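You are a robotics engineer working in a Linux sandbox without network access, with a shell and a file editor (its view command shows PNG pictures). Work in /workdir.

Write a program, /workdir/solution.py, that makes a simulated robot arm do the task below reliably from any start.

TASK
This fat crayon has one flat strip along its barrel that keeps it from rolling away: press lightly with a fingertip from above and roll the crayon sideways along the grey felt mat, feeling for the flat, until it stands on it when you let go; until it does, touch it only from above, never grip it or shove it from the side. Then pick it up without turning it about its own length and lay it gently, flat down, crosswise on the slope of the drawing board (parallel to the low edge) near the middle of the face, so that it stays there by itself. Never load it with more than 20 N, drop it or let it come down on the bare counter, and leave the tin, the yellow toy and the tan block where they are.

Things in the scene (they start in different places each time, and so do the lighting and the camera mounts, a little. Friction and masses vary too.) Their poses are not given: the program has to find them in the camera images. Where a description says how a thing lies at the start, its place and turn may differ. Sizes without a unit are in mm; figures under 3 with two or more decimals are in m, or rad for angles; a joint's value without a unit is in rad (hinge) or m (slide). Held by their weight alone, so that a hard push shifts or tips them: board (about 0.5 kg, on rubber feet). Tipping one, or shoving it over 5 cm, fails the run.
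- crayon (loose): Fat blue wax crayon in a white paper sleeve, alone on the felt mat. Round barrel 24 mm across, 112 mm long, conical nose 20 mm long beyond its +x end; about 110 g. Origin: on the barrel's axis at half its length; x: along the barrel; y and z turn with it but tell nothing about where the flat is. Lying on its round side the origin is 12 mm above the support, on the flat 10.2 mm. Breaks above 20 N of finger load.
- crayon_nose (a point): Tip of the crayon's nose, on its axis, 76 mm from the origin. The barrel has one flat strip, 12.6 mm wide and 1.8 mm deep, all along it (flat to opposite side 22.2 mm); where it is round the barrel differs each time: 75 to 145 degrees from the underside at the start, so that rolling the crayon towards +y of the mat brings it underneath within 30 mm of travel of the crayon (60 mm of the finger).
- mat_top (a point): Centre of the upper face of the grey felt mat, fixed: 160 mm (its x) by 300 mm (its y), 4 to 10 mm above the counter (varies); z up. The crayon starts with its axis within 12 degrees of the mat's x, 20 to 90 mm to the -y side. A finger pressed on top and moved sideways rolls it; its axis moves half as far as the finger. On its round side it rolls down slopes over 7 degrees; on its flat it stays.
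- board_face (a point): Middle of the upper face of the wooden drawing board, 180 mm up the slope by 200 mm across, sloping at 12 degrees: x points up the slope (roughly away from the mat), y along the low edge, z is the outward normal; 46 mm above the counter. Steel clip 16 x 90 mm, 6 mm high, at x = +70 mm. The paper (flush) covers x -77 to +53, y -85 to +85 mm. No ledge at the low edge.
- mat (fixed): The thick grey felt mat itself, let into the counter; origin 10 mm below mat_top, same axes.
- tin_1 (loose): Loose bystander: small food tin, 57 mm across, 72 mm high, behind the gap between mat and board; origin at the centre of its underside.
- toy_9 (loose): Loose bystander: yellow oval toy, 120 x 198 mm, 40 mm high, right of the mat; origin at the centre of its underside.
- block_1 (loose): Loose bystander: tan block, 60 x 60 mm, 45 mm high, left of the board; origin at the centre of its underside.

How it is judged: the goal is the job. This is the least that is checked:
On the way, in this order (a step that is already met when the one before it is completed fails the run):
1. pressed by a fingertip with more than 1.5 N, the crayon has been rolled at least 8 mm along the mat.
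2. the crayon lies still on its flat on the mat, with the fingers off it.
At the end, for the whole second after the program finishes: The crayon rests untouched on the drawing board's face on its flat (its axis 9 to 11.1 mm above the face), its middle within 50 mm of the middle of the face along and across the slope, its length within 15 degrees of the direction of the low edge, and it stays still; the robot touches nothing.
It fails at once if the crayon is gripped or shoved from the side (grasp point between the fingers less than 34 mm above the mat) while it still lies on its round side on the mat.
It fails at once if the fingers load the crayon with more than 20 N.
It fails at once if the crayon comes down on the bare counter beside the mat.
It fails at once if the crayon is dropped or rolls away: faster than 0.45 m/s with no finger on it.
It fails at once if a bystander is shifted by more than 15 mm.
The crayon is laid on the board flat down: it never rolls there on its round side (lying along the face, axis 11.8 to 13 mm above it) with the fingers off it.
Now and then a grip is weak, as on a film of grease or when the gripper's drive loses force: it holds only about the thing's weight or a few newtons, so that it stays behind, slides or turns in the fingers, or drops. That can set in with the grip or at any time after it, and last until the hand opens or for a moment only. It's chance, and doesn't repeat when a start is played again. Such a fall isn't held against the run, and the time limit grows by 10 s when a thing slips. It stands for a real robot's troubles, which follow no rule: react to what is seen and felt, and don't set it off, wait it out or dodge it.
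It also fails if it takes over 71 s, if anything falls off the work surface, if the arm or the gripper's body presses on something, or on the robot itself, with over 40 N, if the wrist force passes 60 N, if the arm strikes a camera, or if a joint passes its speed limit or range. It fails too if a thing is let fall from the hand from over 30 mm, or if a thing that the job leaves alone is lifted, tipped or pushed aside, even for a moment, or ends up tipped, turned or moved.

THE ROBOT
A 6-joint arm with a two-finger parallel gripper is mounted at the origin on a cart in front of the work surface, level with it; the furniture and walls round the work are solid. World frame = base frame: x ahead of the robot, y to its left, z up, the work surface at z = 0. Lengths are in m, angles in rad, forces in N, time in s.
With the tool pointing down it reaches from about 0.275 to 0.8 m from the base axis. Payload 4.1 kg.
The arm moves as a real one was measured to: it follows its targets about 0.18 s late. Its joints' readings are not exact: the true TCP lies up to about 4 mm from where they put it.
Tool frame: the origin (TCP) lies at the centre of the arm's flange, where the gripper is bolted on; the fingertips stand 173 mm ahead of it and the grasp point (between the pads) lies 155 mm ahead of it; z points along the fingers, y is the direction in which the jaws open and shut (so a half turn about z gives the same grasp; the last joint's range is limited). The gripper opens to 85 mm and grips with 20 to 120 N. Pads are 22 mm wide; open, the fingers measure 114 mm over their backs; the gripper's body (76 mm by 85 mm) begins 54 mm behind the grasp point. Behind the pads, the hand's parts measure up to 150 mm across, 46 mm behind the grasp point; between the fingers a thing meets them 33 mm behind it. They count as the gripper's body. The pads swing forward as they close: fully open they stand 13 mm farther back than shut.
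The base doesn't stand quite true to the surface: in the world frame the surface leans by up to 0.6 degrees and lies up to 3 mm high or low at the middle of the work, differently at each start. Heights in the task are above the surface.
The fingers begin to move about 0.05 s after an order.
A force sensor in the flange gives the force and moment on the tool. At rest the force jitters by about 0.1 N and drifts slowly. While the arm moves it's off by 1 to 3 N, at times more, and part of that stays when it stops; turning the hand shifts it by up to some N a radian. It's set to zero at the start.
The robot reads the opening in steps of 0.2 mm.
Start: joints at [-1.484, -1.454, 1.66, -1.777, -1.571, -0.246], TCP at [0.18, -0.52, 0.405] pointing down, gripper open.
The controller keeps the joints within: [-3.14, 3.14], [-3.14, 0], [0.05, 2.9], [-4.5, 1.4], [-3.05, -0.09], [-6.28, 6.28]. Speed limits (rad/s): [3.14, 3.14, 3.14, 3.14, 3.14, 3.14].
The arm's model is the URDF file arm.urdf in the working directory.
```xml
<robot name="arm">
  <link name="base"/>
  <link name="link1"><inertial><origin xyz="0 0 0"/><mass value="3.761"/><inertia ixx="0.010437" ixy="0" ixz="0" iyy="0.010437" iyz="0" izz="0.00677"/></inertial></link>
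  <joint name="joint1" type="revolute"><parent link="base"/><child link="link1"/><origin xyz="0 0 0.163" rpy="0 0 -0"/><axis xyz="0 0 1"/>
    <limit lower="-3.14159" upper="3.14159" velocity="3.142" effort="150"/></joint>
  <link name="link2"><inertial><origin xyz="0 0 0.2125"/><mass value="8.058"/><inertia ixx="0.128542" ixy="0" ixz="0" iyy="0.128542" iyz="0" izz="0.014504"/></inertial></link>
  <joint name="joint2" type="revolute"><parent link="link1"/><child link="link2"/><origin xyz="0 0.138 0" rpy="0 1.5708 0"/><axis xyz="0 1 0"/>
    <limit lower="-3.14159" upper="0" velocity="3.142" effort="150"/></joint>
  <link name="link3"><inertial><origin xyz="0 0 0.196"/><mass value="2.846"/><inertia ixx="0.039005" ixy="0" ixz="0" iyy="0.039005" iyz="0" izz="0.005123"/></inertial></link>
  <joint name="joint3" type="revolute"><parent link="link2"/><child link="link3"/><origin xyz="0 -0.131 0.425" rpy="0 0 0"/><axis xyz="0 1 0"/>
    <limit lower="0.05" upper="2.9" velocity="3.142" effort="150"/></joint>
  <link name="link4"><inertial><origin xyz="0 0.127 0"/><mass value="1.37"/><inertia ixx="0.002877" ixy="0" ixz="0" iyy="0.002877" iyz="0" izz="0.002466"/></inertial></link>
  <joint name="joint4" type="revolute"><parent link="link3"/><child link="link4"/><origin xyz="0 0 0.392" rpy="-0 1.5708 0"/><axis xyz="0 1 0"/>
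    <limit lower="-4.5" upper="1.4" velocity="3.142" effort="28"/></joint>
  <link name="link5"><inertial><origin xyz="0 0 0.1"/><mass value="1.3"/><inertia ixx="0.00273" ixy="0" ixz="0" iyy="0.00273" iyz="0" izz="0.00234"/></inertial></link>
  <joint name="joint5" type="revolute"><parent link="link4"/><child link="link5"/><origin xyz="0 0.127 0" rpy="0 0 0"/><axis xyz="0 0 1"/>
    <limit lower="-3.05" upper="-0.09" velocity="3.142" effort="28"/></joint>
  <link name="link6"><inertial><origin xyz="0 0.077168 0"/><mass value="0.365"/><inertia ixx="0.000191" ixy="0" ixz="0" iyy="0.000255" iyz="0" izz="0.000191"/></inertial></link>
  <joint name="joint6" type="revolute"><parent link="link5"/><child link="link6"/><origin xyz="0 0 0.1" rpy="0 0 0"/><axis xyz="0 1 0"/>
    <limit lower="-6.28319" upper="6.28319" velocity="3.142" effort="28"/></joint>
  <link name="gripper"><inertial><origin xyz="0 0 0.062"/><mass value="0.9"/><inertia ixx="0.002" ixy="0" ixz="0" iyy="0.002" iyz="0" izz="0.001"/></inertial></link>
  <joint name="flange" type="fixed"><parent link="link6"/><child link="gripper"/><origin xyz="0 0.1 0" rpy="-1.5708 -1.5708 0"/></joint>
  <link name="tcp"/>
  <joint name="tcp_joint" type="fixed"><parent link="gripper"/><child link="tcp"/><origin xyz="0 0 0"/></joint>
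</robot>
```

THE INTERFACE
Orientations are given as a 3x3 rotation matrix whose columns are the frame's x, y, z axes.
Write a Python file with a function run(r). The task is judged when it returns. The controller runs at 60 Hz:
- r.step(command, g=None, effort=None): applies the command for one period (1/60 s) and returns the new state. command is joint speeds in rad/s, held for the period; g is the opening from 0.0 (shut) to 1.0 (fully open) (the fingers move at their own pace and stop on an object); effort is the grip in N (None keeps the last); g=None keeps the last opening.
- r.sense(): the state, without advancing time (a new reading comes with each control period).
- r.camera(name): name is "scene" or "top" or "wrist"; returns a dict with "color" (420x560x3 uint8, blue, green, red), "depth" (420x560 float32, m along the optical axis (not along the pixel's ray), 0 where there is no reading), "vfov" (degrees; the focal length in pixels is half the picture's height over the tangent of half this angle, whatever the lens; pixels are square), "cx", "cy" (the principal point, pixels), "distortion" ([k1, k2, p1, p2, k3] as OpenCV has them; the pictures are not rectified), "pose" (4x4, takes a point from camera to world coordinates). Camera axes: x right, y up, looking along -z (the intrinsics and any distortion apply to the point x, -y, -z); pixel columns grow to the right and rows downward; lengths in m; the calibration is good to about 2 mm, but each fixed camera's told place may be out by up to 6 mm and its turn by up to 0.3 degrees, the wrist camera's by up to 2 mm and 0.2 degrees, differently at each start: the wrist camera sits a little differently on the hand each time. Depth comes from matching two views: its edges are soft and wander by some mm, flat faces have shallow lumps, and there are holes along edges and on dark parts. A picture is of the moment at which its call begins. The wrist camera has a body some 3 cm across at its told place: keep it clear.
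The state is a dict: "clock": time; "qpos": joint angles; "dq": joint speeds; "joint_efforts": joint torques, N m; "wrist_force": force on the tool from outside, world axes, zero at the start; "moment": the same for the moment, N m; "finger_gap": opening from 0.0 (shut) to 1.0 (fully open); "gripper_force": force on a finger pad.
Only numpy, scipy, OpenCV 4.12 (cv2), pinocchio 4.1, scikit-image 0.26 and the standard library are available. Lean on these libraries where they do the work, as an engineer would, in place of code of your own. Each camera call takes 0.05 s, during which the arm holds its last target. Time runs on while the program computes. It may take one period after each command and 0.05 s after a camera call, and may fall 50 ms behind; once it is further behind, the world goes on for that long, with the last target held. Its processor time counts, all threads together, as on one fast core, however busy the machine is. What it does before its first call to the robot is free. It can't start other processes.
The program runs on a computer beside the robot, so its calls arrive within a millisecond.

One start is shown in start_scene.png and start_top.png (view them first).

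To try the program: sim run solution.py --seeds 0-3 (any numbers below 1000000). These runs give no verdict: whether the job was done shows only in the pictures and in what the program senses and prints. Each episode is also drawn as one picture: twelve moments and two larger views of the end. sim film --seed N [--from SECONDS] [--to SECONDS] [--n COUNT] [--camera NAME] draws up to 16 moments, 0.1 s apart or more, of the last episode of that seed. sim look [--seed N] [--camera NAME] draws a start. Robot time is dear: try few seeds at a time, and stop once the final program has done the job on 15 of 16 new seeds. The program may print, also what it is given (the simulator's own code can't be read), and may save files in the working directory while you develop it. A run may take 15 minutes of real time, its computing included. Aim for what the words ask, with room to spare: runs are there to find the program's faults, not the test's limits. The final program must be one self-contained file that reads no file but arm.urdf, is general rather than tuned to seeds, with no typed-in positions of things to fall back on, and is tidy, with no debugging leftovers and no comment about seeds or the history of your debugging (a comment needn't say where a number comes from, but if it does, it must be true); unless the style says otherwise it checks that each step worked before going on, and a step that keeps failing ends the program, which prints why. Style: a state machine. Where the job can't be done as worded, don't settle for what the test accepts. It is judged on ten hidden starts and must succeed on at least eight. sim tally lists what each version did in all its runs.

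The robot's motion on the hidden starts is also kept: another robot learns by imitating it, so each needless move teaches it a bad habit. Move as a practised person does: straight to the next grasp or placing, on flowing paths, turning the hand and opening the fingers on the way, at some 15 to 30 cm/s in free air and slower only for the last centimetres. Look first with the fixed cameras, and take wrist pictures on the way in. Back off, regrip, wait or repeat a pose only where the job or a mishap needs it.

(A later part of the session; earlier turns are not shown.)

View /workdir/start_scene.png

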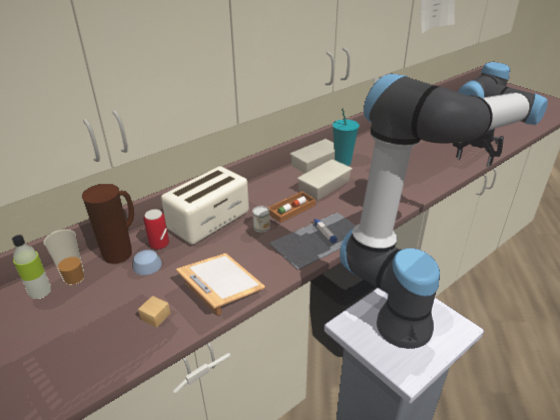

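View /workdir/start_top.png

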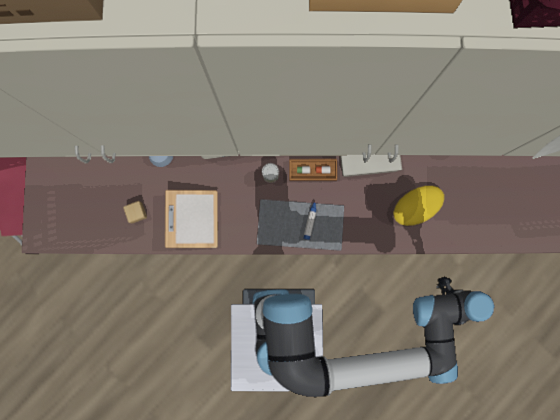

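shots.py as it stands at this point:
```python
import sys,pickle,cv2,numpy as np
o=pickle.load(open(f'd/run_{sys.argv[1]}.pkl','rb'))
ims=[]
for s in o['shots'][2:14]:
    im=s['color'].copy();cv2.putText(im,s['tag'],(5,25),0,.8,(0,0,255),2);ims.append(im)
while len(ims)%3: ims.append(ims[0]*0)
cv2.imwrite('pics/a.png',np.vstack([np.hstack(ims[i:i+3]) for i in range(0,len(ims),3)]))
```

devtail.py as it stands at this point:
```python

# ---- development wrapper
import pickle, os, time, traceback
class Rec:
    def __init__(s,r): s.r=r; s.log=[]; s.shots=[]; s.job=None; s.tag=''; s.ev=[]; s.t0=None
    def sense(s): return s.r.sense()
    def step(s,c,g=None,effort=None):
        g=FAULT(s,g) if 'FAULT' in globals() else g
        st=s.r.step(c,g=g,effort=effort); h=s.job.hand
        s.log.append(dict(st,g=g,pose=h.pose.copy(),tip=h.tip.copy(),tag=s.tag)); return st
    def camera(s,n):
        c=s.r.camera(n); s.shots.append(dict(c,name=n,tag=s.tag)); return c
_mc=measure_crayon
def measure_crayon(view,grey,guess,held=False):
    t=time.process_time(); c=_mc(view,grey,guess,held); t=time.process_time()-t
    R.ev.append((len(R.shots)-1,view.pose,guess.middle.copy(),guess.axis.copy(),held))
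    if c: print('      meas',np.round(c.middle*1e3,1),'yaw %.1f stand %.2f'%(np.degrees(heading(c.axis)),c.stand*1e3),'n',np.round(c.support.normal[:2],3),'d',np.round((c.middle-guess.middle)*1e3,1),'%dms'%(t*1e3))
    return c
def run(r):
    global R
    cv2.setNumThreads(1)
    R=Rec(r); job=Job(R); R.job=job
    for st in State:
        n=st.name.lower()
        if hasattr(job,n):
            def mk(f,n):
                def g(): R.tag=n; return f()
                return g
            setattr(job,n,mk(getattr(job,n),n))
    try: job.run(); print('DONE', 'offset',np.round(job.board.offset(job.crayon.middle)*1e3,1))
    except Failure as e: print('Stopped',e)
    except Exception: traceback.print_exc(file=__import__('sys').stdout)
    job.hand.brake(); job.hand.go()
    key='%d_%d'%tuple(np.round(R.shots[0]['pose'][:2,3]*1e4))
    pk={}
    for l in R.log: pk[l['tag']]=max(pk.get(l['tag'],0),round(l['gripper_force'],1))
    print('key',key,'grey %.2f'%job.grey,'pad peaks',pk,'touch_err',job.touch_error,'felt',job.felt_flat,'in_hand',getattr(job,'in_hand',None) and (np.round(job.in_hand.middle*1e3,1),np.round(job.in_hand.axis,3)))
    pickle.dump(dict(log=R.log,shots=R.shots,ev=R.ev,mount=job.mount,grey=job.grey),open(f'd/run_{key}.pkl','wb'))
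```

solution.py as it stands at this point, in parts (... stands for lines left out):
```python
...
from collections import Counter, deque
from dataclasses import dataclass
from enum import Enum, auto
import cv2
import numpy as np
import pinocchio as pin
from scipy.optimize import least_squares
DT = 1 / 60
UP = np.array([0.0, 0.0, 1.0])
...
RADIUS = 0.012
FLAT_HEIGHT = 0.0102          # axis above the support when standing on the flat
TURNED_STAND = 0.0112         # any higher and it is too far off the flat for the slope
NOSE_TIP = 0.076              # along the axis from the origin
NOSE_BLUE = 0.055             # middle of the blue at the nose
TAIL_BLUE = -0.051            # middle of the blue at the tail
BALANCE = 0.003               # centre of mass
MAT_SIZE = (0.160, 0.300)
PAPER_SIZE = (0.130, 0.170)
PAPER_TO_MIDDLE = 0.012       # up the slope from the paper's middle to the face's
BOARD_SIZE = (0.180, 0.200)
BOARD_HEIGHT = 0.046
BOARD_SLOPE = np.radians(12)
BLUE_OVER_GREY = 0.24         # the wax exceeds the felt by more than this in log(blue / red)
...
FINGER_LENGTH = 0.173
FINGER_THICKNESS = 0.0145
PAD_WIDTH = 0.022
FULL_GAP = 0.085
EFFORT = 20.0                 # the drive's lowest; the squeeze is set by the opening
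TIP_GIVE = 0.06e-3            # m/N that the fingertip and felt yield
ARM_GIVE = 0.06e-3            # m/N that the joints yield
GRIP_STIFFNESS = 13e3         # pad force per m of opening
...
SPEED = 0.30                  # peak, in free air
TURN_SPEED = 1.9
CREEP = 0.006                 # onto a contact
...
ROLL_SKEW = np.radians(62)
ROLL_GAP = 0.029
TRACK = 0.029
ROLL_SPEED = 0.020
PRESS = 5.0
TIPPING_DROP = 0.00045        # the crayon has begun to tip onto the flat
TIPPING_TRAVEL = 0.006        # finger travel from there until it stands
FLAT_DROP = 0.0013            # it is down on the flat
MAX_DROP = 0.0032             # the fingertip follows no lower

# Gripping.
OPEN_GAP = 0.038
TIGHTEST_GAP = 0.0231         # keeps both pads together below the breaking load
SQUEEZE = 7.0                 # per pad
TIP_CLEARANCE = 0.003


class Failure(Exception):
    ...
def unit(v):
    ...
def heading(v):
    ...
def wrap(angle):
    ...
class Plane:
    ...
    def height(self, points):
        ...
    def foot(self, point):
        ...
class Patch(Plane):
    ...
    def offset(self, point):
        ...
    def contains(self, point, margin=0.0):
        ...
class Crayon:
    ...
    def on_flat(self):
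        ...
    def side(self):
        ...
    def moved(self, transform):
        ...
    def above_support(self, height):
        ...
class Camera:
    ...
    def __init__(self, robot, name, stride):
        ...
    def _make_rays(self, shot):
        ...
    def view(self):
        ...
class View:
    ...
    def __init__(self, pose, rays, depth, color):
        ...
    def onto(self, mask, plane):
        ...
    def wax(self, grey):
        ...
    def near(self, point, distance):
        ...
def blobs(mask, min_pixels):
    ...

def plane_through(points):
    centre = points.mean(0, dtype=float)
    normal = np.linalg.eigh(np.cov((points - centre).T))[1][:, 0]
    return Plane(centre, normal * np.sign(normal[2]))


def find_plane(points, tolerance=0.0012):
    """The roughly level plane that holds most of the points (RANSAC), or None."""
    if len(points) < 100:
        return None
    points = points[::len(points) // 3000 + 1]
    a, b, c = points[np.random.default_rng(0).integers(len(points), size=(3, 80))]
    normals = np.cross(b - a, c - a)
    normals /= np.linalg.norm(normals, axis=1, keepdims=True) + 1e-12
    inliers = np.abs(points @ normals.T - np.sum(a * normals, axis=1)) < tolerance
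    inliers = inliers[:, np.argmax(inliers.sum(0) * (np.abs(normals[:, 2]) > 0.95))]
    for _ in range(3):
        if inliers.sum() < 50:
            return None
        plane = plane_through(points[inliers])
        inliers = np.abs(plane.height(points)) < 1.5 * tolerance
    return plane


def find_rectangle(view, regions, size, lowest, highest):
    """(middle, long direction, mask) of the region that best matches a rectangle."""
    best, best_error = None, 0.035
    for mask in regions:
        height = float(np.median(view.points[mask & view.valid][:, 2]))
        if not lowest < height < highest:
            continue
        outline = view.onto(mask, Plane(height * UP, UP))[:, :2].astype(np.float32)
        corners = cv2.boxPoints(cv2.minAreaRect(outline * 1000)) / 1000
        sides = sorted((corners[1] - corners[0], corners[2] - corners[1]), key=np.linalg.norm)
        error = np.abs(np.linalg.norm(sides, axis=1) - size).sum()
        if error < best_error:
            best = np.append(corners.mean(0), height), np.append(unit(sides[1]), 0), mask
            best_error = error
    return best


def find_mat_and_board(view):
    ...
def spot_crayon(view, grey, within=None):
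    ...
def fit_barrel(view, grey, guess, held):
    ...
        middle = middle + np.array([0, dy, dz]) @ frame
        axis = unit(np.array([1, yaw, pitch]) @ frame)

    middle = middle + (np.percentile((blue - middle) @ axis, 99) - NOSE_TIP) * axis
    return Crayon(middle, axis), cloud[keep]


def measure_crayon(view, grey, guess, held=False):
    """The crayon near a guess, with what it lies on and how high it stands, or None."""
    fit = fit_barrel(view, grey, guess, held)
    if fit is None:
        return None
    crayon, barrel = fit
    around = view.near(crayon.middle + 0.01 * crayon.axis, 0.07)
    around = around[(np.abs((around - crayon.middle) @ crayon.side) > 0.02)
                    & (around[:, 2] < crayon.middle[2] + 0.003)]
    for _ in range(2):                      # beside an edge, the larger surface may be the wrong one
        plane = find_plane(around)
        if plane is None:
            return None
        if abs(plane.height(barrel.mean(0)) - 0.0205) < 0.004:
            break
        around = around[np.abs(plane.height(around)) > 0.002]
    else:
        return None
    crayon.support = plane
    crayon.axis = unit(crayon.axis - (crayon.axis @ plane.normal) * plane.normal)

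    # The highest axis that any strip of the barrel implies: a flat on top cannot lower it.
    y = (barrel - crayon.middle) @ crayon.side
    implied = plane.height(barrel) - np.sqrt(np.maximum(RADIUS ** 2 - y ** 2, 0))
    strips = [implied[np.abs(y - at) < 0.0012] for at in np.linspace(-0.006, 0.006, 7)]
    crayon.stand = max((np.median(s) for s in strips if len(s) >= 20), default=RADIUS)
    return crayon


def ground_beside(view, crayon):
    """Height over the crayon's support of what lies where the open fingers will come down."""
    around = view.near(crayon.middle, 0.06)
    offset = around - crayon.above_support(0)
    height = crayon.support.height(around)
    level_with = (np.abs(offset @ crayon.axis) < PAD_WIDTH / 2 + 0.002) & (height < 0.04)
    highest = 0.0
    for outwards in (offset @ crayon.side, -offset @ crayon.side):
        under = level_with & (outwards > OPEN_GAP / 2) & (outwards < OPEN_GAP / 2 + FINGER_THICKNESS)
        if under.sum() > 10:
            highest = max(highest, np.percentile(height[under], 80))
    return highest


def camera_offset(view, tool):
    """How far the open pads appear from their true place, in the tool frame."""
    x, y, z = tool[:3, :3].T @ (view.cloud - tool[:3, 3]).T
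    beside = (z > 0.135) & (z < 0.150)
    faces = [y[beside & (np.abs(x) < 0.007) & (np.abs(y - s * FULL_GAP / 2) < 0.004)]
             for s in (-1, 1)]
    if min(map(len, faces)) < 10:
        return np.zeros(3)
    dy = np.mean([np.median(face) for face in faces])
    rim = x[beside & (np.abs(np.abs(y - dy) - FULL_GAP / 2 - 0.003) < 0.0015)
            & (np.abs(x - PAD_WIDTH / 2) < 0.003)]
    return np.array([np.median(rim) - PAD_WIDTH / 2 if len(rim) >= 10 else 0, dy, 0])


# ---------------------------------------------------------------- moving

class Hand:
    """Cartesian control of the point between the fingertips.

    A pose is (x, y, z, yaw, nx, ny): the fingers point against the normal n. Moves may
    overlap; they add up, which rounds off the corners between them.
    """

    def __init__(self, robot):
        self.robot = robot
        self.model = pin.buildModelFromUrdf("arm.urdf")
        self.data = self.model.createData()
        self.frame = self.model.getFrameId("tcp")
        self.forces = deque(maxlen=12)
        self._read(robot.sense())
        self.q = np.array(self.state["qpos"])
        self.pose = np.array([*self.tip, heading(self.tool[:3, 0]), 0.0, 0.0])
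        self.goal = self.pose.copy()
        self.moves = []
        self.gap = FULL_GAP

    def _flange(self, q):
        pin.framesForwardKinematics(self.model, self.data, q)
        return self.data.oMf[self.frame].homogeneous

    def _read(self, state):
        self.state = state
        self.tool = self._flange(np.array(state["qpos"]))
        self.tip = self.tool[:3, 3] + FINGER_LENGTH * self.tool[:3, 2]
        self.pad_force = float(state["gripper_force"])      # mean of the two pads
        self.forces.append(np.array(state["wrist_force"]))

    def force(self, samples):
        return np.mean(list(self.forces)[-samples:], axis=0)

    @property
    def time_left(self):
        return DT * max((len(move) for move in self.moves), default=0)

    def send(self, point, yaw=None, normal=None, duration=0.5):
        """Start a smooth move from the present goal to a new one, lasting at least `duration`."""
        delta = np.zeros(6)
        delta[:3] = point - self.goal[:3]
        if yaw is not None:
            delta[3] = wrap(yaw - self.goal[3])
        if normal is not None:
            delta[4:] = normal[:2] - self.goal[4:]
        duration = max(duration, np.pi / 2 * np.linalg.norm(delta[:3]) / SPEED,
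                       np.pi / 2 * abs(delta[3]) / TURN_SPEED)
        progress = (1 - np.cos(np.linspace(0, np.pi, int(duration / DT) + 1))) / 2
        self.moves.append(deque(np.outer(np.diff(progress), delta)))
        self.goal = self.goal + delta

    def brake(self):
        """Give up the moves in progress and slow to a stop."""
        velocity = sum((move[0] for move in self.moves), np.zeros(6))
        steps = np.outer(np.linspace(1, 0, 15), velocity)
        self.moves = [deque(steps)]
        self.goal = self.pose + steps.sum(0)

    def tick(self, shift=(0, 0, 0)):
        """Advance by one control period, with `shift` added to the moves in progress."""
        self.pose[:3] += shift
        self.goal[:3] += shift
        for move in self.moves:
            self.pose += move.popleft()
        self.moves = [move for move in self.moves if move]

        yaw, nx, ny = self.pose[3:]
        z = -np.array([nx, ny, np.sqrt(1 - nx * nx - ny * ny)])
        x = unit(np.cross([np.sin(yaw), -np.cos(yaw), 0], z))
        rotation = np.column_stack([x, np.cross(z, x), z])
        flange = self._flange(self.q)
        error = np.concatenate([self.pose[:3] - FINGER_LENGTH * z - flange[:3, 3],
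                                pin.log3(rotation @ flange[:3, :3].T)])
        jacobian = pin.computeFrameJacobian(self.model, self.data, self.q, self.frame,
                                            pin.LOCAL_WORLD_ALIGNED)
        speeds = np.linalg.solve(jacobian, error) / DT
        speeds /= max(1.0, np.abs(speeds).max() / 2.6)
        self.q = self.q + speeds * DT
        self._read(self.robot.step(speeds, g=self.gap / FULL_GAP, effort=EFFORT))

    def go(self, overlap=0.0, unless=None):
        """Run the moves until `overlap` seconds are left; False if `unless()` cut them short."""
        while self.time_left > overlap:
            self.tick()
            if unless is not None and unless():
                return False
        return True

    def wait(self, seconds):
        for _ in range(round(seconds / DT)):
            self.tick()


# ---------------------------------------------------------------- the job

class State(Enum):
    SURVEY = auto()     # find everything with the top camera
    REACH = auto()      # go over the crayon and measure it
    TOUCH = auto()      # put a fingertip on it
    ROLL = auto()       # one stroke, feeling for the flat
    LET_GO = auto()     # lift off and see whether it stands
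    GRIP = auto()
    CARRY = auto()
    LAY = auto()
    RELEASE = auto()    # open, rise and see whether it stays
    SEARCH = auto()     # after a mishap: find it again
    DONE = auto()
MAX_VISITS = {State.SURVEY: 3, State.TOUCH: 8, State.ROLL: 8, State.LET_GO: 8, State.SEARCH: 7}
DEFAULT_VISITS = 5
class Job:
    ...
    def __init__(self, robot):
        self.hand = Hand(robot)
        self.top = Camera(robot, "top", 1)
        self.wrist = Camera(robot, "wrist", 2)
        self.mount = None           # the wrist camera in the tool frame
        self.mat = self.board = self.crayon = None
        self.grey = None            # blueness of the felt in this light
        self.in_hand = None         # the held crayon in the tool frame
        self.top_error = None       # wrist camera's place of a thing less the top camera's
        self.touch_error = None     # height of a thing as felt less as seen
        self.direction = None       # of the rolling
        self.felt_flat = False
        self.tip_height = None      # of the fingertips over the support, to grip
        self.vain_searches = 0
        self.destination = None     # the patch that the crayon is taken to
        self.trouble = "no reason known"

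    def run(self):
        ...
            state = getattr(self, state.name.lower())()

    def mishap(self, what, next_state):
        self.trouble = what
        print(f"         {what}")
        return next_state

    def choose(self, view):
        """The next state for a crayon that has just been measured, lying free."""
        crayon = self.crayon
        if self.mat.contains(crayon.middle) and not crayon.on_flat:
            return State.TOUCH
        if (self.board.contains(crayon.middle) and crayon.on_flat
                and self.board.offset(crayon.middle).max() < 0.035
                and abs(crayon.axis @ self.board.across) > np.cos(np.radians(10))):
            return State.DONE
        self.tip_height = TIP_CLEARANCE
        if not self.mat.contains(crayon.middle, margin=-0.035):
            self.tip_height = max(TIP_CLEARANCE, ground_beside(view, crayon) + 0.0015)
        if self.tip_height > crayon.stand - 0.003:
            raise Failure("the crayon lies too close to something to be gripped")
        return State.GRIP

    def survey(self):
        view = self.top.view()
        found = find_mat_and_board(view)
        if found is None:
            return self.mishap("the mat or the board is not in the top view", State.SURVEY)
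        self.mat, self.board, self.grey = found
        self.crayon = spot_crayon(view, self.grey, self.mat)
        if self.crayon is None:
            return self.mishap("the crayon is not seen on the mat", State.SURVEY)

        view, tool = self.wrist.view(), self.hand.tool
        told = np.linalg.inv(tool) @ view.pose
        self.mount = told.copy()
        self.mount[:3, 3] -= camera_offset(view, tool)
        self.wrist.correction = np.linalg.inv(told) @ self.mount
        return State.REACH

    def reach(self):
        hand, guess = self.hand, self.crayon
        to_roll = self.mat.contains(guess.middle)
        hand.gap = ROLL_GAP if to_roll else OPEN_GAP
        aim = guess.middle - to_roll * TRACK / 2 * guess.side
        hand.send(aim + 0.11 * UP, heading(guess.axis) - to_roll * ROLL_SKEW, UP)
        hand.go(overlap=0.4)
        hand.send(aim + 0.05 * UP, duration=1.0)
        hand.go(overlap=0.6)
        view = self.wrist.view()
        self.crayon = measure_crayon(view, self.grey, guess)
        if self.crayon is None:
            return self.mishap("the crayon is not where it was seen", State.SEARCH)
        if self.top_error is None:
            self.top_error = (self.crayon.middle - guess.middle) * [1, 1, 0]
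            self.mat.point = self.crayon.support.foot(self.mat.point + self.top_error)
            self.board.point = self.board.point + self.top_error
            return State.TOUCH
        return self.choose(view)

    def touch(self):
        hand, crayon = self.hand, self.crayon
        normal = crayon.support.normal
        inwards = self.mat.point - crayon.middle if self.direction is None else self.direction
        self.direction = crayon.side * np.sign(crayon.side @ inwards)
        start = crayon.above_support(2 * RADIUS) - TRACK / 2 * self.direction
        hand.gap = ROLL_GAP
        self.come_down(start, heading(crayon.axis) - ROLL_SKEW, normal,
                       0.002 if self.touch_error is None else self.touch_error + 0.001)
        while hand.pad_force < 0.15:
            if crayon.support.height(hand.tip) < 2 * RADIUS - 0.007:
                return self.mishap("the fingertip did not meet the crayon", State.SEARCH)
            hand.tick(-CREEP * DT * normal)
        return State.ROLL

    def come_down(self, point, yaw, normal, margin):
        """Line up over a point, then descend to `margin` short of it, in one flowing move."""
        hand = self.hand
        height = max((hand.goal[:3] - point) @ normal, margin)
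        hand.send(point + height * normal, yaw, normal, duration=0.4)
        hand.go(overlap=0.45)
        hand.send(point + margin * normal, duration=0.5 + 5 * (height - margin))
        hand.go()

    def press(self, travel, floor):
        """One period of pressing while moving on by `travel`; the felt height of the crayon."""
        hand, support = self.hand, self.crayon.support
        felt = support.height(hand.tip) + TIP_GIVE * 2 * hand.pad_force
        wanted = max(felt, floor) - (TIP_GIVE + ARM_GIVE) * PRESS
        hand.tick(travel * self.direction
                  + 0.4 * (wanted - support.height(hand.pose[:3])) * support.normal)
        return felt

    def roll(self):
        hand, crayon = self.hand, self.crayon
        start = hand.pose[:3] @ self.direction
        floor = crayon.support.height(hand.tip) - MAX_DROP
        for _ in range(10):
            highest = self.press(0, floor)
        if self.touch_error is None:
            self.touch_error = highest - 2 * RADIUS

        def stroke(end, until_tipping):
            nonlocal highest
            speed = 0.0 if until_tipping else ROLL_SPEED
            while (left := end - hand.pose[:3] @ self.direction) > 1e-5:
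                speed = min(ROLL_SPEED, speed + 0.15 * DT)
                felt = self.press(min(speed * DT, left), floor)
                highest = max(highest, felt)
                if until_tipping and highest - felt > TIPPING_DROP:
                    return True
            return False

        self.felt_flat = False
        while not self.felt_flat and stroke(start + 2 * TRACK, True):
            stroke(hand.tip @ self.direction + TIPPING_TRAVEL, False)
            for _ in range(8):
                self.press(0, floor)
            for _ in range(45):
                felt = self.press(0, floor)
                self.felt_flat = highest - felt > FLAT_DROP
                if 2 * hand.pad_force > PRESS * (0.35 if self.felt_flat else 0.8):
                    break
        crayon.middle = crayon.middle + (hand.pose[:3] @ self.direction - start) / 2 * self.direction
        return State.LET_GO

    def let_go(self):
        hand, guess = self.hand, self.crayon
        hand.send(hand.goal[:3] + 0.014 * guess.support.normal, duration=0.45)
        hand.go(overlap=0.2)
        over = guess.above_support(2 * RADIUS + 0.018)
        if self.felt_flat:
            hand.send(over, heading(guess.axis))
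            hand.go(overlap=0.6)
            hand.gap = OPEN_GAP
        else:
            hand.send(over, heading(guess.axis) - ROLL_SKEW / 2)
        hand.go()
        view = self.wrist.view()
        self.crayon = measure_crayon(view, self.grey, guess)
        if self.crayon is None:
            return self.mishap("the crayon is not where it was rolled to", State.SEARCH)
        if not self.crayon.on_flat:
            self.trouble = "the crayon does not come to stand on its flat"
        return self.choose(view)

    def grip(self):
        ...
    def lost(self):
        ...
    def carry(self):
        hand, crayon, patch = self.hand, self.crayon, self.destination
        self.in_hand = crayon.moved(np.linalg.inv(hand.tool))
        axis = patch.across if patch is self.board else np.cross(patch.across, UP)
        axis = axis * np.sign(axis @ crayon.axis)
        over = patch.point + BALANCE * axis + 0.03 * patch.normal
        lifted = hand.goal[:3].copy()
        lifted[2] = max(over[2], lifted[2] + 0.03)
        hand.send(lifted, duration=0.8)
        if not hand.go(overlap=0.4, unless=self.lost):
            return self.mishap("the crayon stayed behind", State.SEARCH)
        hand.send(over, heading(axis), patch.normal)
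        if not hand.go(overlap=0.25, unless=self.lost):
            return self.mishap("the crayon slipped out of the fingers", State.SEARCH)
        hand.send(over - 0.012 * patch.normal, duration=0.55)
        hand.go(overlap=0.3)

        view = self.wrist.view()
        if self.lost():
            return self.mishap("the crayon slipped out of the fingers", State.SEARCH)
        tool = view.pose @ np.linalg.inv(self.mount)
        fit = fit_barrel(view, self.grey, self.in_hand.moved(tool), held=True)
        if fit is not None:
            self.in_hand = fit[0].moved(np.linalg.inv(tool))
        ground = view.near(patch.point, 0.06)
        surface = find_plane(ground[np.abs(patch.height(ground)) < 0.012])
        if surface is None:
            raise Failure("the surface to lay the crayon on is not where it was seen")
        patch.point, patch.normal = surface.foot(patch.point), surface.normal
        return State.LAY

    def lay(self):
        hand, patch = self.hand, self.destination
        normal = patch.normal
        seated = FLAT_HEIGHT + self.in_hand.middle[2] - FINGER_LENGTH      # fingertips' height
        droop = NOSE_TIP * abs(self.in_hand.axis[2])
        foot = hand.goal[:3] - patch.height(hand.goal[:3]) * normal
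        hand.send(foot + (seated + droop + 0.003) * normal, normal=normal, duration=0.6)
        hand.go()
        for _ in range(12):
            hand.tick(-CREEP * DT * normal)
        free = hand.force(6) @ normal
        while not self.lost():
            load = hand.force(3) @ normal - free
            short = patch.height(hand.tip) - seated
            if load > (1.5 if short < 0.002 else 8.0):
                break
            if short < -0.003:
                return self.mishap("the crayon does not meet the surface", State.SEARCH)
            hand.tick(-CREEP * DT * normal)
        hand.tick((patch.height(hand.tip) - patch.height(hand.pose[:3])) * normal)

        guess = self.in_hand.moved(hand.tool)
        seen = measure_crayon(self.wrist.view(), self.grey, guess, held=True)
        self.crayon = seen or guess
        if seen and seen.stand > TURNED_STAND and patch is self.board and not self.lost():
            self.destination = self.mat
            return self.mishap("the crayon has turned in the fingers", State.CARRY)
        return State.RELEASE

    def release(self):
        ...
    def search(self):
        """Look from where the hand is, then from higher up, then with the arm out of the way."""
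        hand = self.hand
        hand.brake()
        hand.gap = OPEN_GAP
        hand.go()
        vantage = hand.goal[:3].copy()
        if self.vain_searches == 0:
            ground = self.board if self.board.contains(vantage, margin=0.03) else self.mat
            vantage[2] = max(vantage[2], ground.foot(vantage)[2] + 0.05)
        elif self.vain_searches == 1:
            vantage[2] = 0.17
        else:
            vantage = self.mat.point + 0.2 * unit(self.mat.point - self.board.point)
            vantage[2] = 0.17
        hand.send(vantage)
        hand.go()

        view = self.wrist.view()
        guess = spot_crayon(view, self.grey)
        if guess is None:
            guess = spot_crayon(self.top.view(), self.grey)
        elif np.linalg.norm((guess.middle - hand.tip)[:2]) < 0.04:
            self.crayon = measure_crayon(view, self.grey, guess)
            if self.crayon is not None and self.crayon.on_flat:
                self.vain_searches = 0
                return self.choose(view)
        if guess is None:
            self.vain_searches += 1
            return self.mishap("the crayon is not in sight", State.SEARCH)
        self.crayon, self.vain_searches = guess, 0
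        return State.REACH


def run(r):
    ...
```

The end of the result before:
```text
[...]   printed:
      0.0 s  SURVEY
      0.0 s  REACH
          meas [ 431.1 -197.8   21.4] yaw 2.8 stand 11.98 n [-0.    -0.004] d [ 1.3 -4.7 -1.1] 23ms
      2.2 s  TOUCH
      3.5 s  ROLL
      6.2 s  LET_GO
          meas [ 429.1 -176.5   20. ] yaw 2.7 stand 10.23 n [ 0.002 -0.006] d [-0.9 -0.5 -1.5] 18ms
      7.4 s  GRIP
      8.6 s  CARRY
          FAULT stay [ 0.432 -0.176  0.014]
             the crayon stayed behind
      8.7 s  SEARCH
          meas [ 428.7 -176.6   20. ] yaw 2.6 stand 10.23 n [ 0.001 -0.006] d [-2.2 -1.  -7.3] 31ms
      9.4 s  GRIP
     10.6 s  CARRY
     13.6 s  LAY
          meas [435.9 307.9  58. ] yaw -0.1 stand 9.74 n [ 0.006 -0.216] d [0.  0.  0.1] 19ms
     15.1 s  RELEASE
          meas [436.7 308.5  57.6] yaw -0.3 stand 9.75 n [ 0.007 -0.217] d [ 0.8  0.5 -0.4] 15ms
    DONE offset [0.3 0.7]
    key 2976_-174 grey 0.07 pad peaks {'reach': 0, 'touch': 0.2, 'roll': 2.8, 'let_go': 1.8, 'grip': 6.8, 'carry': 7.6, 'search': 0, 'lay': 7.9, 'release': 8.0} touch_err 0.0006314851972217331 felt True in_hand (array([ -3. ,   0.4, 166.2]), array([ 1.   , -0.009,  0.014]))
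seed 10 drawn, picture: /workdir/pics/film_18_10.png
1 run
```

```bash
cd /workdir; python3 shots.py 3067_-256; cp pics/a.png pics/b.png; python3 shots.py 2637_-49; python3 - <<'E'
import pickle,cv2,numpy as np
from solution import *
class Fake:
    def __init__(s,o):s.o=o
    def camera(s,n):return s.o
ims=[]
for k in('3067_-256','2637_-49'):
    o=pickle.load(open(f'd/run_{k}.pkl','rb'));i,pose,mid,ax,held=o['ev'][-1]
    v=Camera(Fake(dict(o['shots'][i],pose=pose)),'w',2).view();c=measure_crayon(v,o['grey'],Crayon(mid,ax))
    print(ground_beside(v,c))
    d=v.cloud-c.middle;m=(abs(d@c.axis)<.015);y=(d@c.side)[m];h=c.support.height(v.cloud[m]);k=(abs(y)<.11)&(h>-.01)&(h<.07)
    im=np.full((420,1100,3),255,np.uint8);im[(360-h[k]*5000).astype(int),(550-y[k]*5000).astype(int)]=0
    ims.append(np.hstack([o['shots'][i]['color'],im]))
cv2.imwrite('pics/a.png',np.vstack(ims))
E
```

View /workdir/pics/a.png

```text
0.029279907403550454
0.030584684916694912
```

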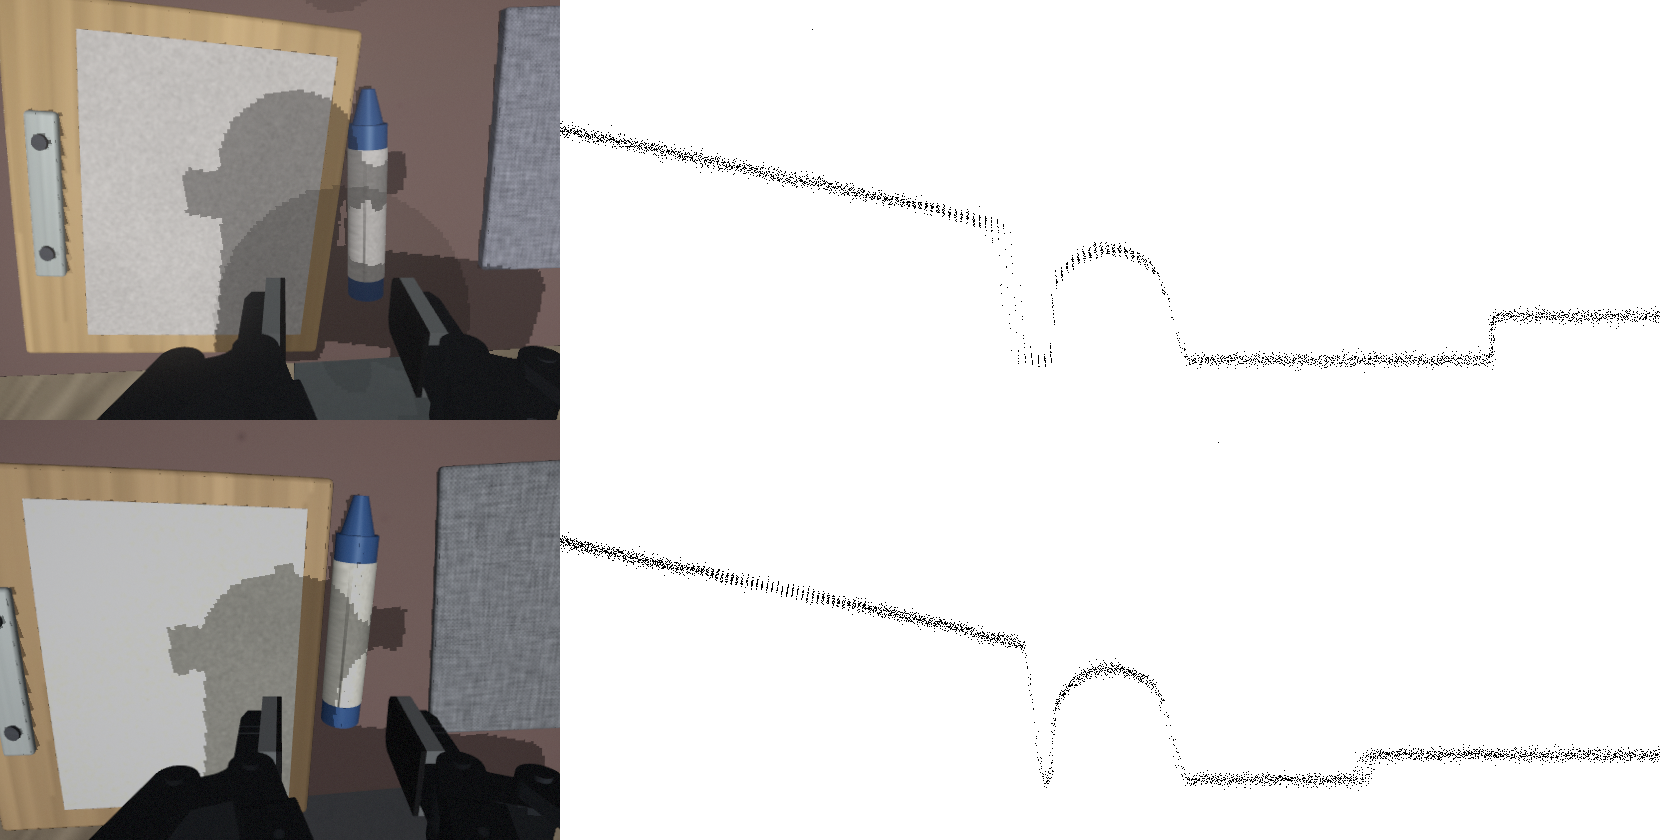

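```bash
cd /workdir; python3 - <<'E'
s=open('solution.py').read()
def rep(a,b):
    global s
    assert s.count(a)==1,(s.count(a),a); s=s.replace(a,b)
def between(a,b,new):
    global s
    i=s.index(a);j=s.index(b,i); s=s[:i]+new+s[j:]
between("def ground_beside","def camera_offset",'''def ground_beside(view, crayon):
    """Heights over the support where the open fingers will come down: (left, right)."""
    around = view.near(crayon.middle, 0.06)
    offset = around - crayon.above_support(0)
    height = crayon.support.height(around)
    abreast = (np.abs(offset @ crayon.axis) < PAD_WIDTH / 2 + 0.002) & (height < 0.036)
    heights = []
    for sign in (1, -1):
        outside = sign * (offset @ crayon.side) - OPEN_GAP / 2
        strips = [height[abreast & (np.abs(outside - at) < 0.002)]
                  for at in np.linspace(0.001, FINGER_THICKNESS + 0.001, 4)]
        heights.append(max((np.percentile(s, 65) for s in strips if len(s) >= 6), default=0.0))
    return heights


''')
between("        self.tip_height = TIP_CLEARANCE\n","    def survey",'''        left = right = 0.0
        if not self.mat.contains(crayon.middle, margin=-0.035):
            left, right = ground_beside(view, crayon)
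        self.tip_height = max(TIP_CLEARANCE, max(left, right) + 0.0015)
        if self.tip_height > FLAT_HEIGHT / 2:
            self.direction = crayon.side * np.sign(right - left)
            return self.mishap("there is no room for a finger beside the crayon", State.CLEAR)
        return State.GRIP

''')
between("    def touch(self):","    def come_down",'''    def touch(self):
        crayon = self.crayon
        inwards = self.mat.point - crayon.middle if self.direction is None else self.direction
        self.direction = crayon.side * np.sign(crayon.side @ inwards)
        if not self.put_fingertips_on(-TRACK / 2, ROLL_SKEW):
            return self.mishap("the fingertip did not meet the crayon", State.SEARCH)
        return State.ROLL

    def put_fingertips_on(self, ahead, skew):
        """Come down on top of the crayon, the hand `ahead` of its axis; False if not felt."""
        hand, crayon = self.hand, self.crayon
        normal = crayon.support.normal
        top = crayon.stand + RADIUS if crayon.on_flat else 2 * RADIUS
        hand.gap = ROLL_GAP
        self.come_down(crayon.above_support(top) + ahead * self.direction,
                       heading(crayon.axis) - skew, normal,
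                       0.002 if self.touch_error is None else self.touch_error + 0.001)
        while hand.pad_force < 0.15:
            if crayon.support.height(hand.tip) < top - 0.007:
                return False
            hand.tick(-CREEP * DT * normal)
        return True

''')
rep('''    def press(self, travel, floor):
        """One period of pressing while moving on by `travel`; the felt height of the crayon."""''','''    def press(self, floor, travel=(0, 0, 0)):
        """One period of pressing while moving by `travel`; returns the crayon's felt height."""''')
rep('''        hand.tick(travel * self.direction
                  + 0.4 * (wanted - support.height(hand.pose[:3])) * support.normal)''','''        hand.tick(travel + 0.4 * (wanted - support.height(hand.pose[:3])) * support.normal)''')
s=s.replace("self.press(0, floor)","self.press(floor)")
rep("self.press(min(speed * DT, left), floor)","self.press(floor, min(speed * DT, left) * self.direction)")
rep("    def let_go(self):",'''    def clear(self):
        """Drag the crayon away from an edge, mostly lengthwise so that it slides on its flat."""
        hand, crayon = self.hand, self.crayon
        if not self.put_fingertips_on(0.002, np.pi / 2):
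            return self.mishap("the fingertips did not meet the crayon", State.SEARCH)
        floor = crayon.support.height(hand.tip) - MAX_DROP
        for _ in range(10):
            self.press(floor)
        for lengthwise in (DRAG_ALONG, -DRAG_ALONG):
            leg = lengthwise * crayon.axis + DRAG_AWAY / 2 * self.direction
            for share in easing(1.1):
                self.press(floor, share * leg)
        for _ in range(10):
            self.press(floor)
        crayon.middle = crayon.middle + DRAG_AWAY * self.direction
        self.direction, self.ready_to_grip = None, True
        return State.LET_GO

    def let_go(self):''')
s=s.replace("self.felt_flat","self.ready_to_grip")
between("        self.ready_to_grip = False\n        while not","        return State.LET_GO",'''        stands = False
        while not stands and stroke(start + 2 * TRACK, until_tipping=True):
            stroke(hand.tip @ self.direction + TIPPING_TRAVEL, until_tipping=False)
            for period in range(50):
                stands = highest - self.press(floor) > FLAT_DROP
                if period >= 8 and 2 * hand.pad_force > PRESS * (0.35 if stands else 0.8):
                    break
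        travel = hand.pose[:3] @ self.direction - start
        crayon.middle = crayon.middle + travel / 2 * self.direction
        self.ready_to_grip = stands
''')
rep('''        progress = (1 - np.cos(np.linspace(0, np.pi, int(duration / DT) + 1))) / 2
        self.moves.append(deque(np.outer(np.diff(progress), delta)))''','''        self.moves.append(deque(np.outer(easing(duration), delta)))''')
rep("class Hand:",'''def easing(duration):
    """The share of a smooth move that falls in each control period."""
    return np.diff(-np.cos(np.linspace(0, np.pi, int(duration / DT) + 1))) / 2


class Hand:''')
rep("\n# Gripping.",'''
# Dragging a fallen crayon clear of an edge, there and back along its length.
DRAG_ALONG = 0.026
DRAG_AWAY = 0.016

# Gripping.''')
rep("    DONE = auto()","    CLEAR = auto()      # after a mishap: make room for the fingers\n    DONE = auto()")
open('solution.py','w').write(s)
E
sed -i 's/job.felt_flat/job.ready_to_grip/' devtail.py
python3 - <<'E'
import pickle,glob
from solution import *
class Fake:
    def __init__(s,o):s.o=o
    def camera(s,n):return s.o
for f in sorted(glob.glob('d/run*')):
    o=pickle.load(open(f,'rb'))
    if 'grey' not in o: continue
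    out=[]
    for i,pose,mid,ax,held in o['ev']:
        if held: continue
        v=Camera(Fake(dict(o['shots'][i],pose=pose)),'w',2).view();c=measure_crayon(v,o['grey'],Crayon(mid,ax),held)
        out.append((o['shots'][i]['tag'],np.round(np.array(ground_beside(v,c))*1e3,1).tolist()))
    print(out)
E
for x in counter:12 board:13; do m=${x%:*}; (cat solution.py devtail.py fault.py; echo "MODE='$m'") > f_$m.py; sim run f_$m.py --seeds ${x#*:} > out_$m.txt & done; wait; cat out_counter.txt out_board.txt
```

```text
[('reach', [0.6, 0.3]), ('let_go', [0.4, 0.4]), ('reach', [31.6, 0.4])]
[('reach', [0.8, 0.5]), ('let_go', [0.4, 0.3]), ('search', [0.4, 0.4]), ('release', [0.4, 0.3])]
[('reach', [0.6, 0.4]), ('let_go', [0.4, 0.3]), ('release', [0.4, 0.5])]
[('reach', [0.4, 0.3]), ('let_go', [0.3, 0.3]), ('release', [0.5, 0.4])]
[('reach', [0.3, 0.4]), ('let_go', [0.4, 0.4]), ('release', [0.5, 0.5])]
[('reach', [0.5, 0.3]), ('let_go', [0.4, 0.4]), ('release', [0.4, 0.3])]
[('reach', [0.3, 0.4]), ('let_go', [0.4, 0.4]), ('release', [0.5, 0.4])]
[('reach', [0.4, 0.4]), ('let_go', [0.5, 0.3]), ('search', [0.4, 0.3]), ('release', [0.4, 0.2])]
[('reach', [0.4, 0.4]), ('let_go', [0.4, 0.3]), ('reach', [30.5, 0.4])]
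[('reach', [0.7, 0.4]), ('let_go', [0.3, 0.5]), ('release', [0.3, 0.4])]
seed 12: ran (37.81 s, 0.06 s of it while the program computed)
  peaks (forces smoothed over 0.04 s; joint_speed as a share of its limit): {'wrist_N': 12.17, 'joint_speed': 0.6}
  printed:
      0.0 s  SURVEY
      0.0 s  REACH
          meas [ 431.2 -234.6   21. ] yaw -13.5 stand 11.84 n [-0.013  0.005] d [-2.2 -3.9 11.9] 24ms
      2.1 s  TOUCH
      3.9 s  ROLL
      7.2 s  LET_GO
          meas [ 437.1 -207.    19.3] yaw -13.7 stand 10.21 n [-0.013  0.003] d [-0.5  0.9 -1.7] 20ms
      8.4 s  GRIP
      9.6 s  CARRY
          FAULT counter [ 0.448 -0.002  0.075]
             the crayon slipped out of the fingers
     11.2 s  SEARCH
     12.0 s  REACH
          meas [446.3  39.2  13.2] yaw -11.3 stand 10.26 n [-0.01   0.004] d [-0.8  2.3 -8.1] 11ms
             there is no room for a finger beside the crayon
     12.6 s  CLEAR
     17.1 s  LET_GO
          meas [443.6  23.2  13.1] yaw -11.3 stand 8.37 n [-0.008  0.066] d [ 0.4 -0.3 -0.1] 16ms
             there is no room for a finger beside the crayon
     18.6 s  CLEAR
     23.5 s  LET_GO
          meas [441.2   8.4  13.1] yaw -7.8 stand 7.65 n [-0.004  0.06 ] d [ 0.7  0.9 -1. ] 19ms
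     25.1 s  GRIP
     26.3 s  CARRY
     27.5 s  LAY
          meas [ 436.5 -160.5   19.5] yaw -4.7 stand 10.26 n [-0.012  0.003] d [-0.   0.   0.2] 20ms
     28.9 s  RELEASE
          meas [ 437.3 -160.    19.1] yaw -4.5 stand 10.10 n [-0.012  0.002] d [ 0.8  0.6 -0.4] 20ms
     30.1 s  GRIP
     31.4 s  CARRY
     33.4 s  LAY
          meas [448.9 142.8  58. ] yaw -11.2 stand 9.65 n [-0.051 -0.202] d [ 0.  -0.2  0.1] 15ms
     35.0 s  RELEASE
          meas [449.1 143.3  58. ] yaw -11.3 stand 9.73 n [-0.051 -0.202] d [0.3 0.5 0. ] 23ms
    DONE offset [0.3 0.2]
    key 2637_-49 grey 0.06 pad peaks {'reach': 0, 'touch': 0.3, 'roll': 3.1, 'let_go': 2.1, 'grip': 6.8, 'carry': 7.6, 'search': 0, 'clear': 6.2, 'lay': 8.0, 'release': 8.2} touch_err -0.0026381366345069462 felt True in_hand (array([-3.500e+00,  1.000e-01,  1.634e+02]), array([1.   , 0.002, 0.012]))
seed 12 drawn, picture: /workdir/pics/film_20_12.png
1 run
seed 13: ran (26.78 s, 0.07 s of it while the program computed)
  peaks (forces smoothed over 0.04 s; joint_speed as a share of its limit): {'wrist_N': 11.47, 'joint_speed': 0.59}
  printed:
      0.0 s  SURVEY
      0.0 s  REACH
          meas [ 457.6 -215.4   22.8] yaw -15.0 stand 11.74 n [0.001 0.   ] d [-5.  -1.8 -4. ] 27ms
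      2.3 s  TOUCH
      4.1 s  ROLL
      7.4 s  LET_GO
          meas [ 464.9 -188.1   21.1] yaw -15.1 stand 10.04 n [-0.001 -0.001] d [ 0.2  0.5 -1.6] 12ms
      8.6 s  GRIP
      9.8 s  CARRY
          FAULT board [0.473 0.073 0.075]
             the crayon slipped out of the fingers
     11.9 s  SEARCH
             the crayon is not in sight
     12.7 s  SEARCH
     13.5 s  REACH
          meas [444.9  36.1  13.2] yaw -4.4 stand 10.06 n [-0.    -0.005] d [-1.3 -2.4 -7.6] 23ms
             there is no room for a finger beside the crayon
     14.1 s  CLEAR
     18.6 s  LET_GO
          meas [443.6  20.1  13. ] yaw -4.2 stand 10.02 n [ 0.    -0.004] d [-0.1 -0.1 -0.2] 20ms
     20.1 s  GRIP
     21.4 s  CARRY
     22.4 s  LAY
          meas [470.4 138.1  58.5] yaw -11.6 stand 9.65 n [-0.043 -0.206] d [0.1 0.1 0.1] 20ms
     23.9 s  RELEASE
          meas [470.8 138.2  58.3] yaw -11.6 stand 9.61 n [-0.041 -0.206] d [ 0.5  0.1 -0.2] 15ms
    DONE offset [0.8 0.2]
    key 3067_-256 grey 0.08 pad peaks {'reach': 0, 'touch': 0.3, 'roll': 3.0, 'let_go': 2.0, 'grip': 6.8, 'carry': 7.7, 'search': 0, 'clear': 5.8, 'lay': 8.0, 'release': 8.2} touch_err -0.002658893754683856 felt True in_hand (array([ -3.3,   0.4, 163.3]), array([ 1.   , -0.008,  0.013]))
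seed 13 drawn, picture: /workdir/pics/film_19_13.png
1 run
```

```bash
cd /workdir; python3 - <<'E'
s=open('solution.py').read()
def rep(a,b):
    global s
    assert s.count(a)==1,(s.count(a),a); s=s.replace(a,b)
def between(a,b,new):
    global s
    i=s.index(a);j=s.index(b,i); s=s[:i]+new+s[j:]
between("def find_plane","def find_rectangle",'''def find_plane(points, guess, doubt):
    """The surface that lies within `doubt` of a guessed plane and nearly along it, or None."""
    height = guess.height(points)
    close = np.abs(height) < doubt
    if close.sum() < 100:
        return None
    inliers = np.abs(height - np.median(height[close])) < 0.0015
    for _ in range(3):
        if inliers.sum() < 50:
            return None
        plane = plane_through(points[inliers])
        inliers = np.abs(plane.height(points)) < 0.0015
    return plane


''')
between("    around = around[(np.abs((around - crayon.middle) @ crayon.side) > 0.02)","    crayon.support = plane",'''    around = around[np.abs((around - crayon.middle) @ crayon.side) > 0.02]
    below = crayon.middle - (RADIUS + FLAT_HEIGHT) / 2 * normal
    plane = find_plane(around, Plane(below, normal), 0.003)
    if plane is None:
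        return None
''')
rep("def measure_crayon(view, grey, guess, held=False):","def measure_crayon(view, grey, guess, normal, held):")
rep('''"""The crayon near a guess, with what it lies on and how high it stands, or None."""''','''"""The crayon near a guess, with its support (about `normal`) and its height, or None."""''')
s=s.replace("self.crayon = measure_crayon(view, self.grey, ","self.crayon = self.measure(view, ")
rep("measure_crayon(self.wrist.view(), self.grey, guess","self.measure(self.wrist.view(), guess")
rep("    def choose(self",'''    def ground_at(self, point):
        return self.board if self.board.contains(point) else self.mat

    def measure(self, view, guess, held=False):
        return measure_crayon(view, self.grey, guess, self.ground_at(guess.middle).normal, held)

    def choose(self''')
rep('''            ground = self.board if self.board.contains(vantage, margin=0.03) else self.mat
            vantage[2] = max(vantage[2], ground.foot(vantage)[2] + 0.05)''','''            vantage[2] = max(vantage[2], self.ground_at(vantage).foot(vantage)[2] + 0.05)''')
rep('''        ground = view.near(patch.point, 0.06)
        surface = find_plane(ground[np.abs(patch.height(ground)) < 0.012])''','''        surface = find_plane(view.near(patch.point, 0.06), patch, 0.012)''')
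open('solution.py','w').write(s)
d=open('devtail.py').read()
d=d.replace("(view,grey,guess,held=False)","(view,grey,guess,normal,held)").replace("_mc(view,grey,guess,held)","_mc(view,grey,guess,normal,held)")
open('devtail.py','w').write(d)
E
python3 - <<'E'
import pickle,glob
from solution import *
class Fake:
    def __init__(s,o):s.o=o
    def camera(s,n):return s.o
for f in sorted(glob.glob('d/run*')):
    o=pickle.load(open(f,'rb'))
    m,b,grey=find_mat_and_board(Camera(Fake(o['shots'][0]),'t',1).view())
    out=[]
    for i,pose,mid,ax,held in o['ev']:
        v=Camera(Fake(dict(o['shots'][i],pose=pose)),'w',2).view();c=measure_crayon(v,grey,Crayon(mid,ax),b.normal if mid[2]>.04 else UP,held)
        out.append(c and '%s %.2f %.3f'%(o['shots'][i]['tag'],c.stand*1e3,c.support.normal[1]))
    print(out)
E
# late drop; and a crayon turned off its flat: tilt the hand about the crayon while gripping
(cat solution.py devtail.py fault.py; echo "MODE='late'") > f_late.py
(cat solution.py devtail.py; cat <<'E'
_g=Job.grip
def grip(self):
    if not hasattr(self,'once'):
        self.once=1; c=self.crayon; self.direction=c.side
        self.put_fingertips_on(-0.006,ROLL_SKEW); floor=c.support.height(self.hand.tip)-MAX_DROP
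        for _ in range(10): self.press(floor)
        for sh in easing(1.5): self.press(floor,sh*0.032*c.side)
        c.middle=c.middle+0.016*c.side; self.ready_to_grip=False; self.direction=None
        print('      FAULT rolled past the flat'); return State.LET_GO
    return _g(self)
Job.grip=grip
E
) > f_round.py
sim run f_late.py --seeds 14 > o1.txt & sim run f_round.py --seeds 15 > o2.txt; wait; cat o1.txt o2.txt
```

```text
['reach 11.84 0.005', 'let_go 10.19 0.003', 'reach 10.25 0.003', 'let_go 10.10 0.002', 'let_go 10.11 0.001', 'lay 10.26 0.003', 'release 10.10 0.002', 'lay 9.64 -0.202', 'release 9.72 -0.203']
['reach 11.77 0.005', 'let_go 10.15 0.006', 'search 10.15 0.006', 'lay 9.69 -0.204', 'release 9.76 -0.204']
['reach 12.06 -0.006', 'let_go 10.14 -0.008', 'lay 9.71 -0.218', 'release 9.78 -0.218']
['reach 11.90 0.002', 'let_go 10.14 0.002', 'lay 9.67 -0.204', 'release 9.79 -0.204']
['reach 11.84 -0.004', 'let_go 10.05 -0.006', 'lay 9.58 -0.215', 'release 9.63 -0.215']
['reach 11.84 -0.006', 'let_go 10.09 -0.006', 'lay 9.64 -0.216', 'release 9.71 -0.216']
['reach 11.66 -0.009', 'let_go 10.10 -0.008', 'lay 9.56 -0.216', 'release 9.63 -0.216']
['reach 11.95 -0.003', 'let_go 10.07 -0.004', 'lay 9.66 -0.207', 'release 9.69 -0.208']
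['reach 11.98 -0.004', 'let_go 10.22 -0.006', 'search 10.22 -0.006', 'lay 9.74 -0.217', 'release 9.74 -0.217']
['reach 11.72 -0.000', 'let_go 10.04 -0.001', 'reach 10.02 -0.006', 'let_go 10.04 -0.004', 'lay 9.66 -0.206', 'release 9.62 -0.207']
['reach 11.73 0.001', 'let_go 10.04 0.001', 'lay 9.54 -0.209', 'release 9.60 -0.209']
['reach 11.89 -0.001', 'let_go 10.13 -0.001', 'lay 9.60 -0.210', 'release 9.69 -0.210']
seed 14: ran (26.56 s, 0.06 s of it while the program computed)
  peaks (forces smoothed over 0.04 s; joint_speed as a share of its limit): {'wrist_N': 11.44, 'joint_speed': 0.59}
  printed:
      0.0 s  SURVEY
      0.0 s  REACH
          meas [ 473.5 -301.9   21.9] yaw 9.6 stand 11.95 n [-0.013  0.004] d [ 2.8 -8.2 -4.9] 15ms
      2.0 s  TOUCH
      3.6 s  ROLL
      6.4 s  LET_GO
          meas [ 469.1 -280.1   20.1] yaw 9.6 stand 10.19 n [-0.011  0.002] d [-0.8  0.2 -1.7] 15ms
      7.5 s  GRIP
      8.7 s  CARRY
          FAULT late [0.459 0.132 0.075]
             the crayon slipped out of the fingers
     11.4 s  SEARCH
     12.2 s  REACH
          meas [465.1 -77.7  11.1] yaw 4.1 stand 10.07 n [-0.009  0.004] d [ 1.  -5.8 -3.1] 11ms
             there is no room for a finger beside the crayon
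     13.5 s  CLEAR
     17.9 s  LET_GO
          meas [464.  -62.   11.2] yaw 4.3 stand 10.19 n [-0.011  0.001] d [ 0.1 -0.3  0.1] 19ms
     19.5 s  GRIP
     20.7 s  CARRY
     22.2 s  LAY
          meas [454.8 155.2  55.4] yaw 1.7 stand 9.68 n [-0.001 -0.208] d [0.  0.  0.1] 20ms
     23.7 s  RELEASE
          meas [455.5 155.4  55. ] yaw 2.3 stand 9.66 n [-0.    -0.208] d [ 0.7  0.2 -0.4] 24ms
    DONE offset [0.2 0.5]
    key 2628_-35 grey 0.05 pad peaks {'reach': 0, 'touch': 0.2, 'roll': 2.4, 'let_go': 2.1, 'grip': 6.8, 'carry': 7.6, 'search': 0, 'clear': 5.8, 'lay': 7.9, 'release': 7.9} touch_err -0.001281881763728624 felt True in_hand (array([-3.300e+00,  1.000e-01,  1.644e+02]), array([1.   , 0.003, 0.012]))
seed 14 drawn, picture: /workdir/pics/film_22_14.png
1 run
seed 15: ran (33.27 s)
  peaks (forces smoothed over 0.04 s; joint_speed as a share of its limit): {'wrist_N': 11.42, 'joint_speed': 0.58}
  printed:
      0.0 s  SURVEY
      0.0 s  REACH
          meas [ 431.3 -263.4   15.4] yaw -10.3 stand 11.91 n [-0.006 -0.01 ] d [ 2.9 -3.3  0.7] 15ms
      2.0 s  TOUCH
      3.7 s  ROLL
      6.5 s  LET_GO
          meas [ 433.4 -242.1   13.8] yaw -10.1 stand 10.14 n [-0.004 -0.01 ] d [-1.7  0.7 -1.8] 20ms
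      7.6 s  GRIP
          FAULT rolled past the flat
     10.7 s  LET_GO
          meas [ 436.2 -226.9   15.7] yaw -10.3 stand 11.95 n [-0.007 -0.01 ] d [ 0.1 -0.6  1.7] 23ms
     11.4 s  TOUCH
     12.4 s  ROLL
     15.5 s  LET_GO
          meas [ 440.  -204.6   15.1] yaw -10.2 stand 11.54 n [-0.005 -0.01 ] d [-0.3 -0.2 -0.9] 23ms
     16.6 s  TOUCH
     18.2 s  ROLL
     21.3 s  LET_GO
          meas [ 445.2 -176.4   16.2] yaw -10.3 stand 11.97 n [-0.007 -0.011] d [-0.  -0.3  0.8] 15ms
     22.1 s  TOUCH
     23.0 s  ROLL
     24.4 s  LET_GO
          meas [ 446.3 -168.9   14.4] yaw -10.2 stand 10.13 n [-0.004 -0.011] d [-0.2  0.2 -1.9] 24ms
     25.5 s  GRIP
     26.7 s  CARRY
     28.9 s  LAY
          meas [441.4 187.3  57.2] yaw -0.7 stand 9.68 n [-0.002 -0.219] d [0.  0.2 0.2] 27ms
     30.5 s  RELEASE
          meas [442.1 187.1  56.8] yaw 0.1 stand 9.75 n [-0.001 -0.219] d [ 0.7 -0.2 -0.4] 11ms
    DONE offset [0.1 0.7]
    key 2719_-365 grey 0.03 pad peaks {'reach': 0, 'touch': 0.3, 'roll': 4.6, 'let_go': 2.6, 'grip': 6.7, 'carry': 7.6, 'lay': 8.1, 'release': 8.1} touch_err -0.002236857330771145 felt True in_hand (array([ -3.1,  -0.2, 163.6]), array([1.   , 0.006, 0.012]))
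seed 15 drawn, picture: /workdir/pics/film_21_15.png
1 run
```

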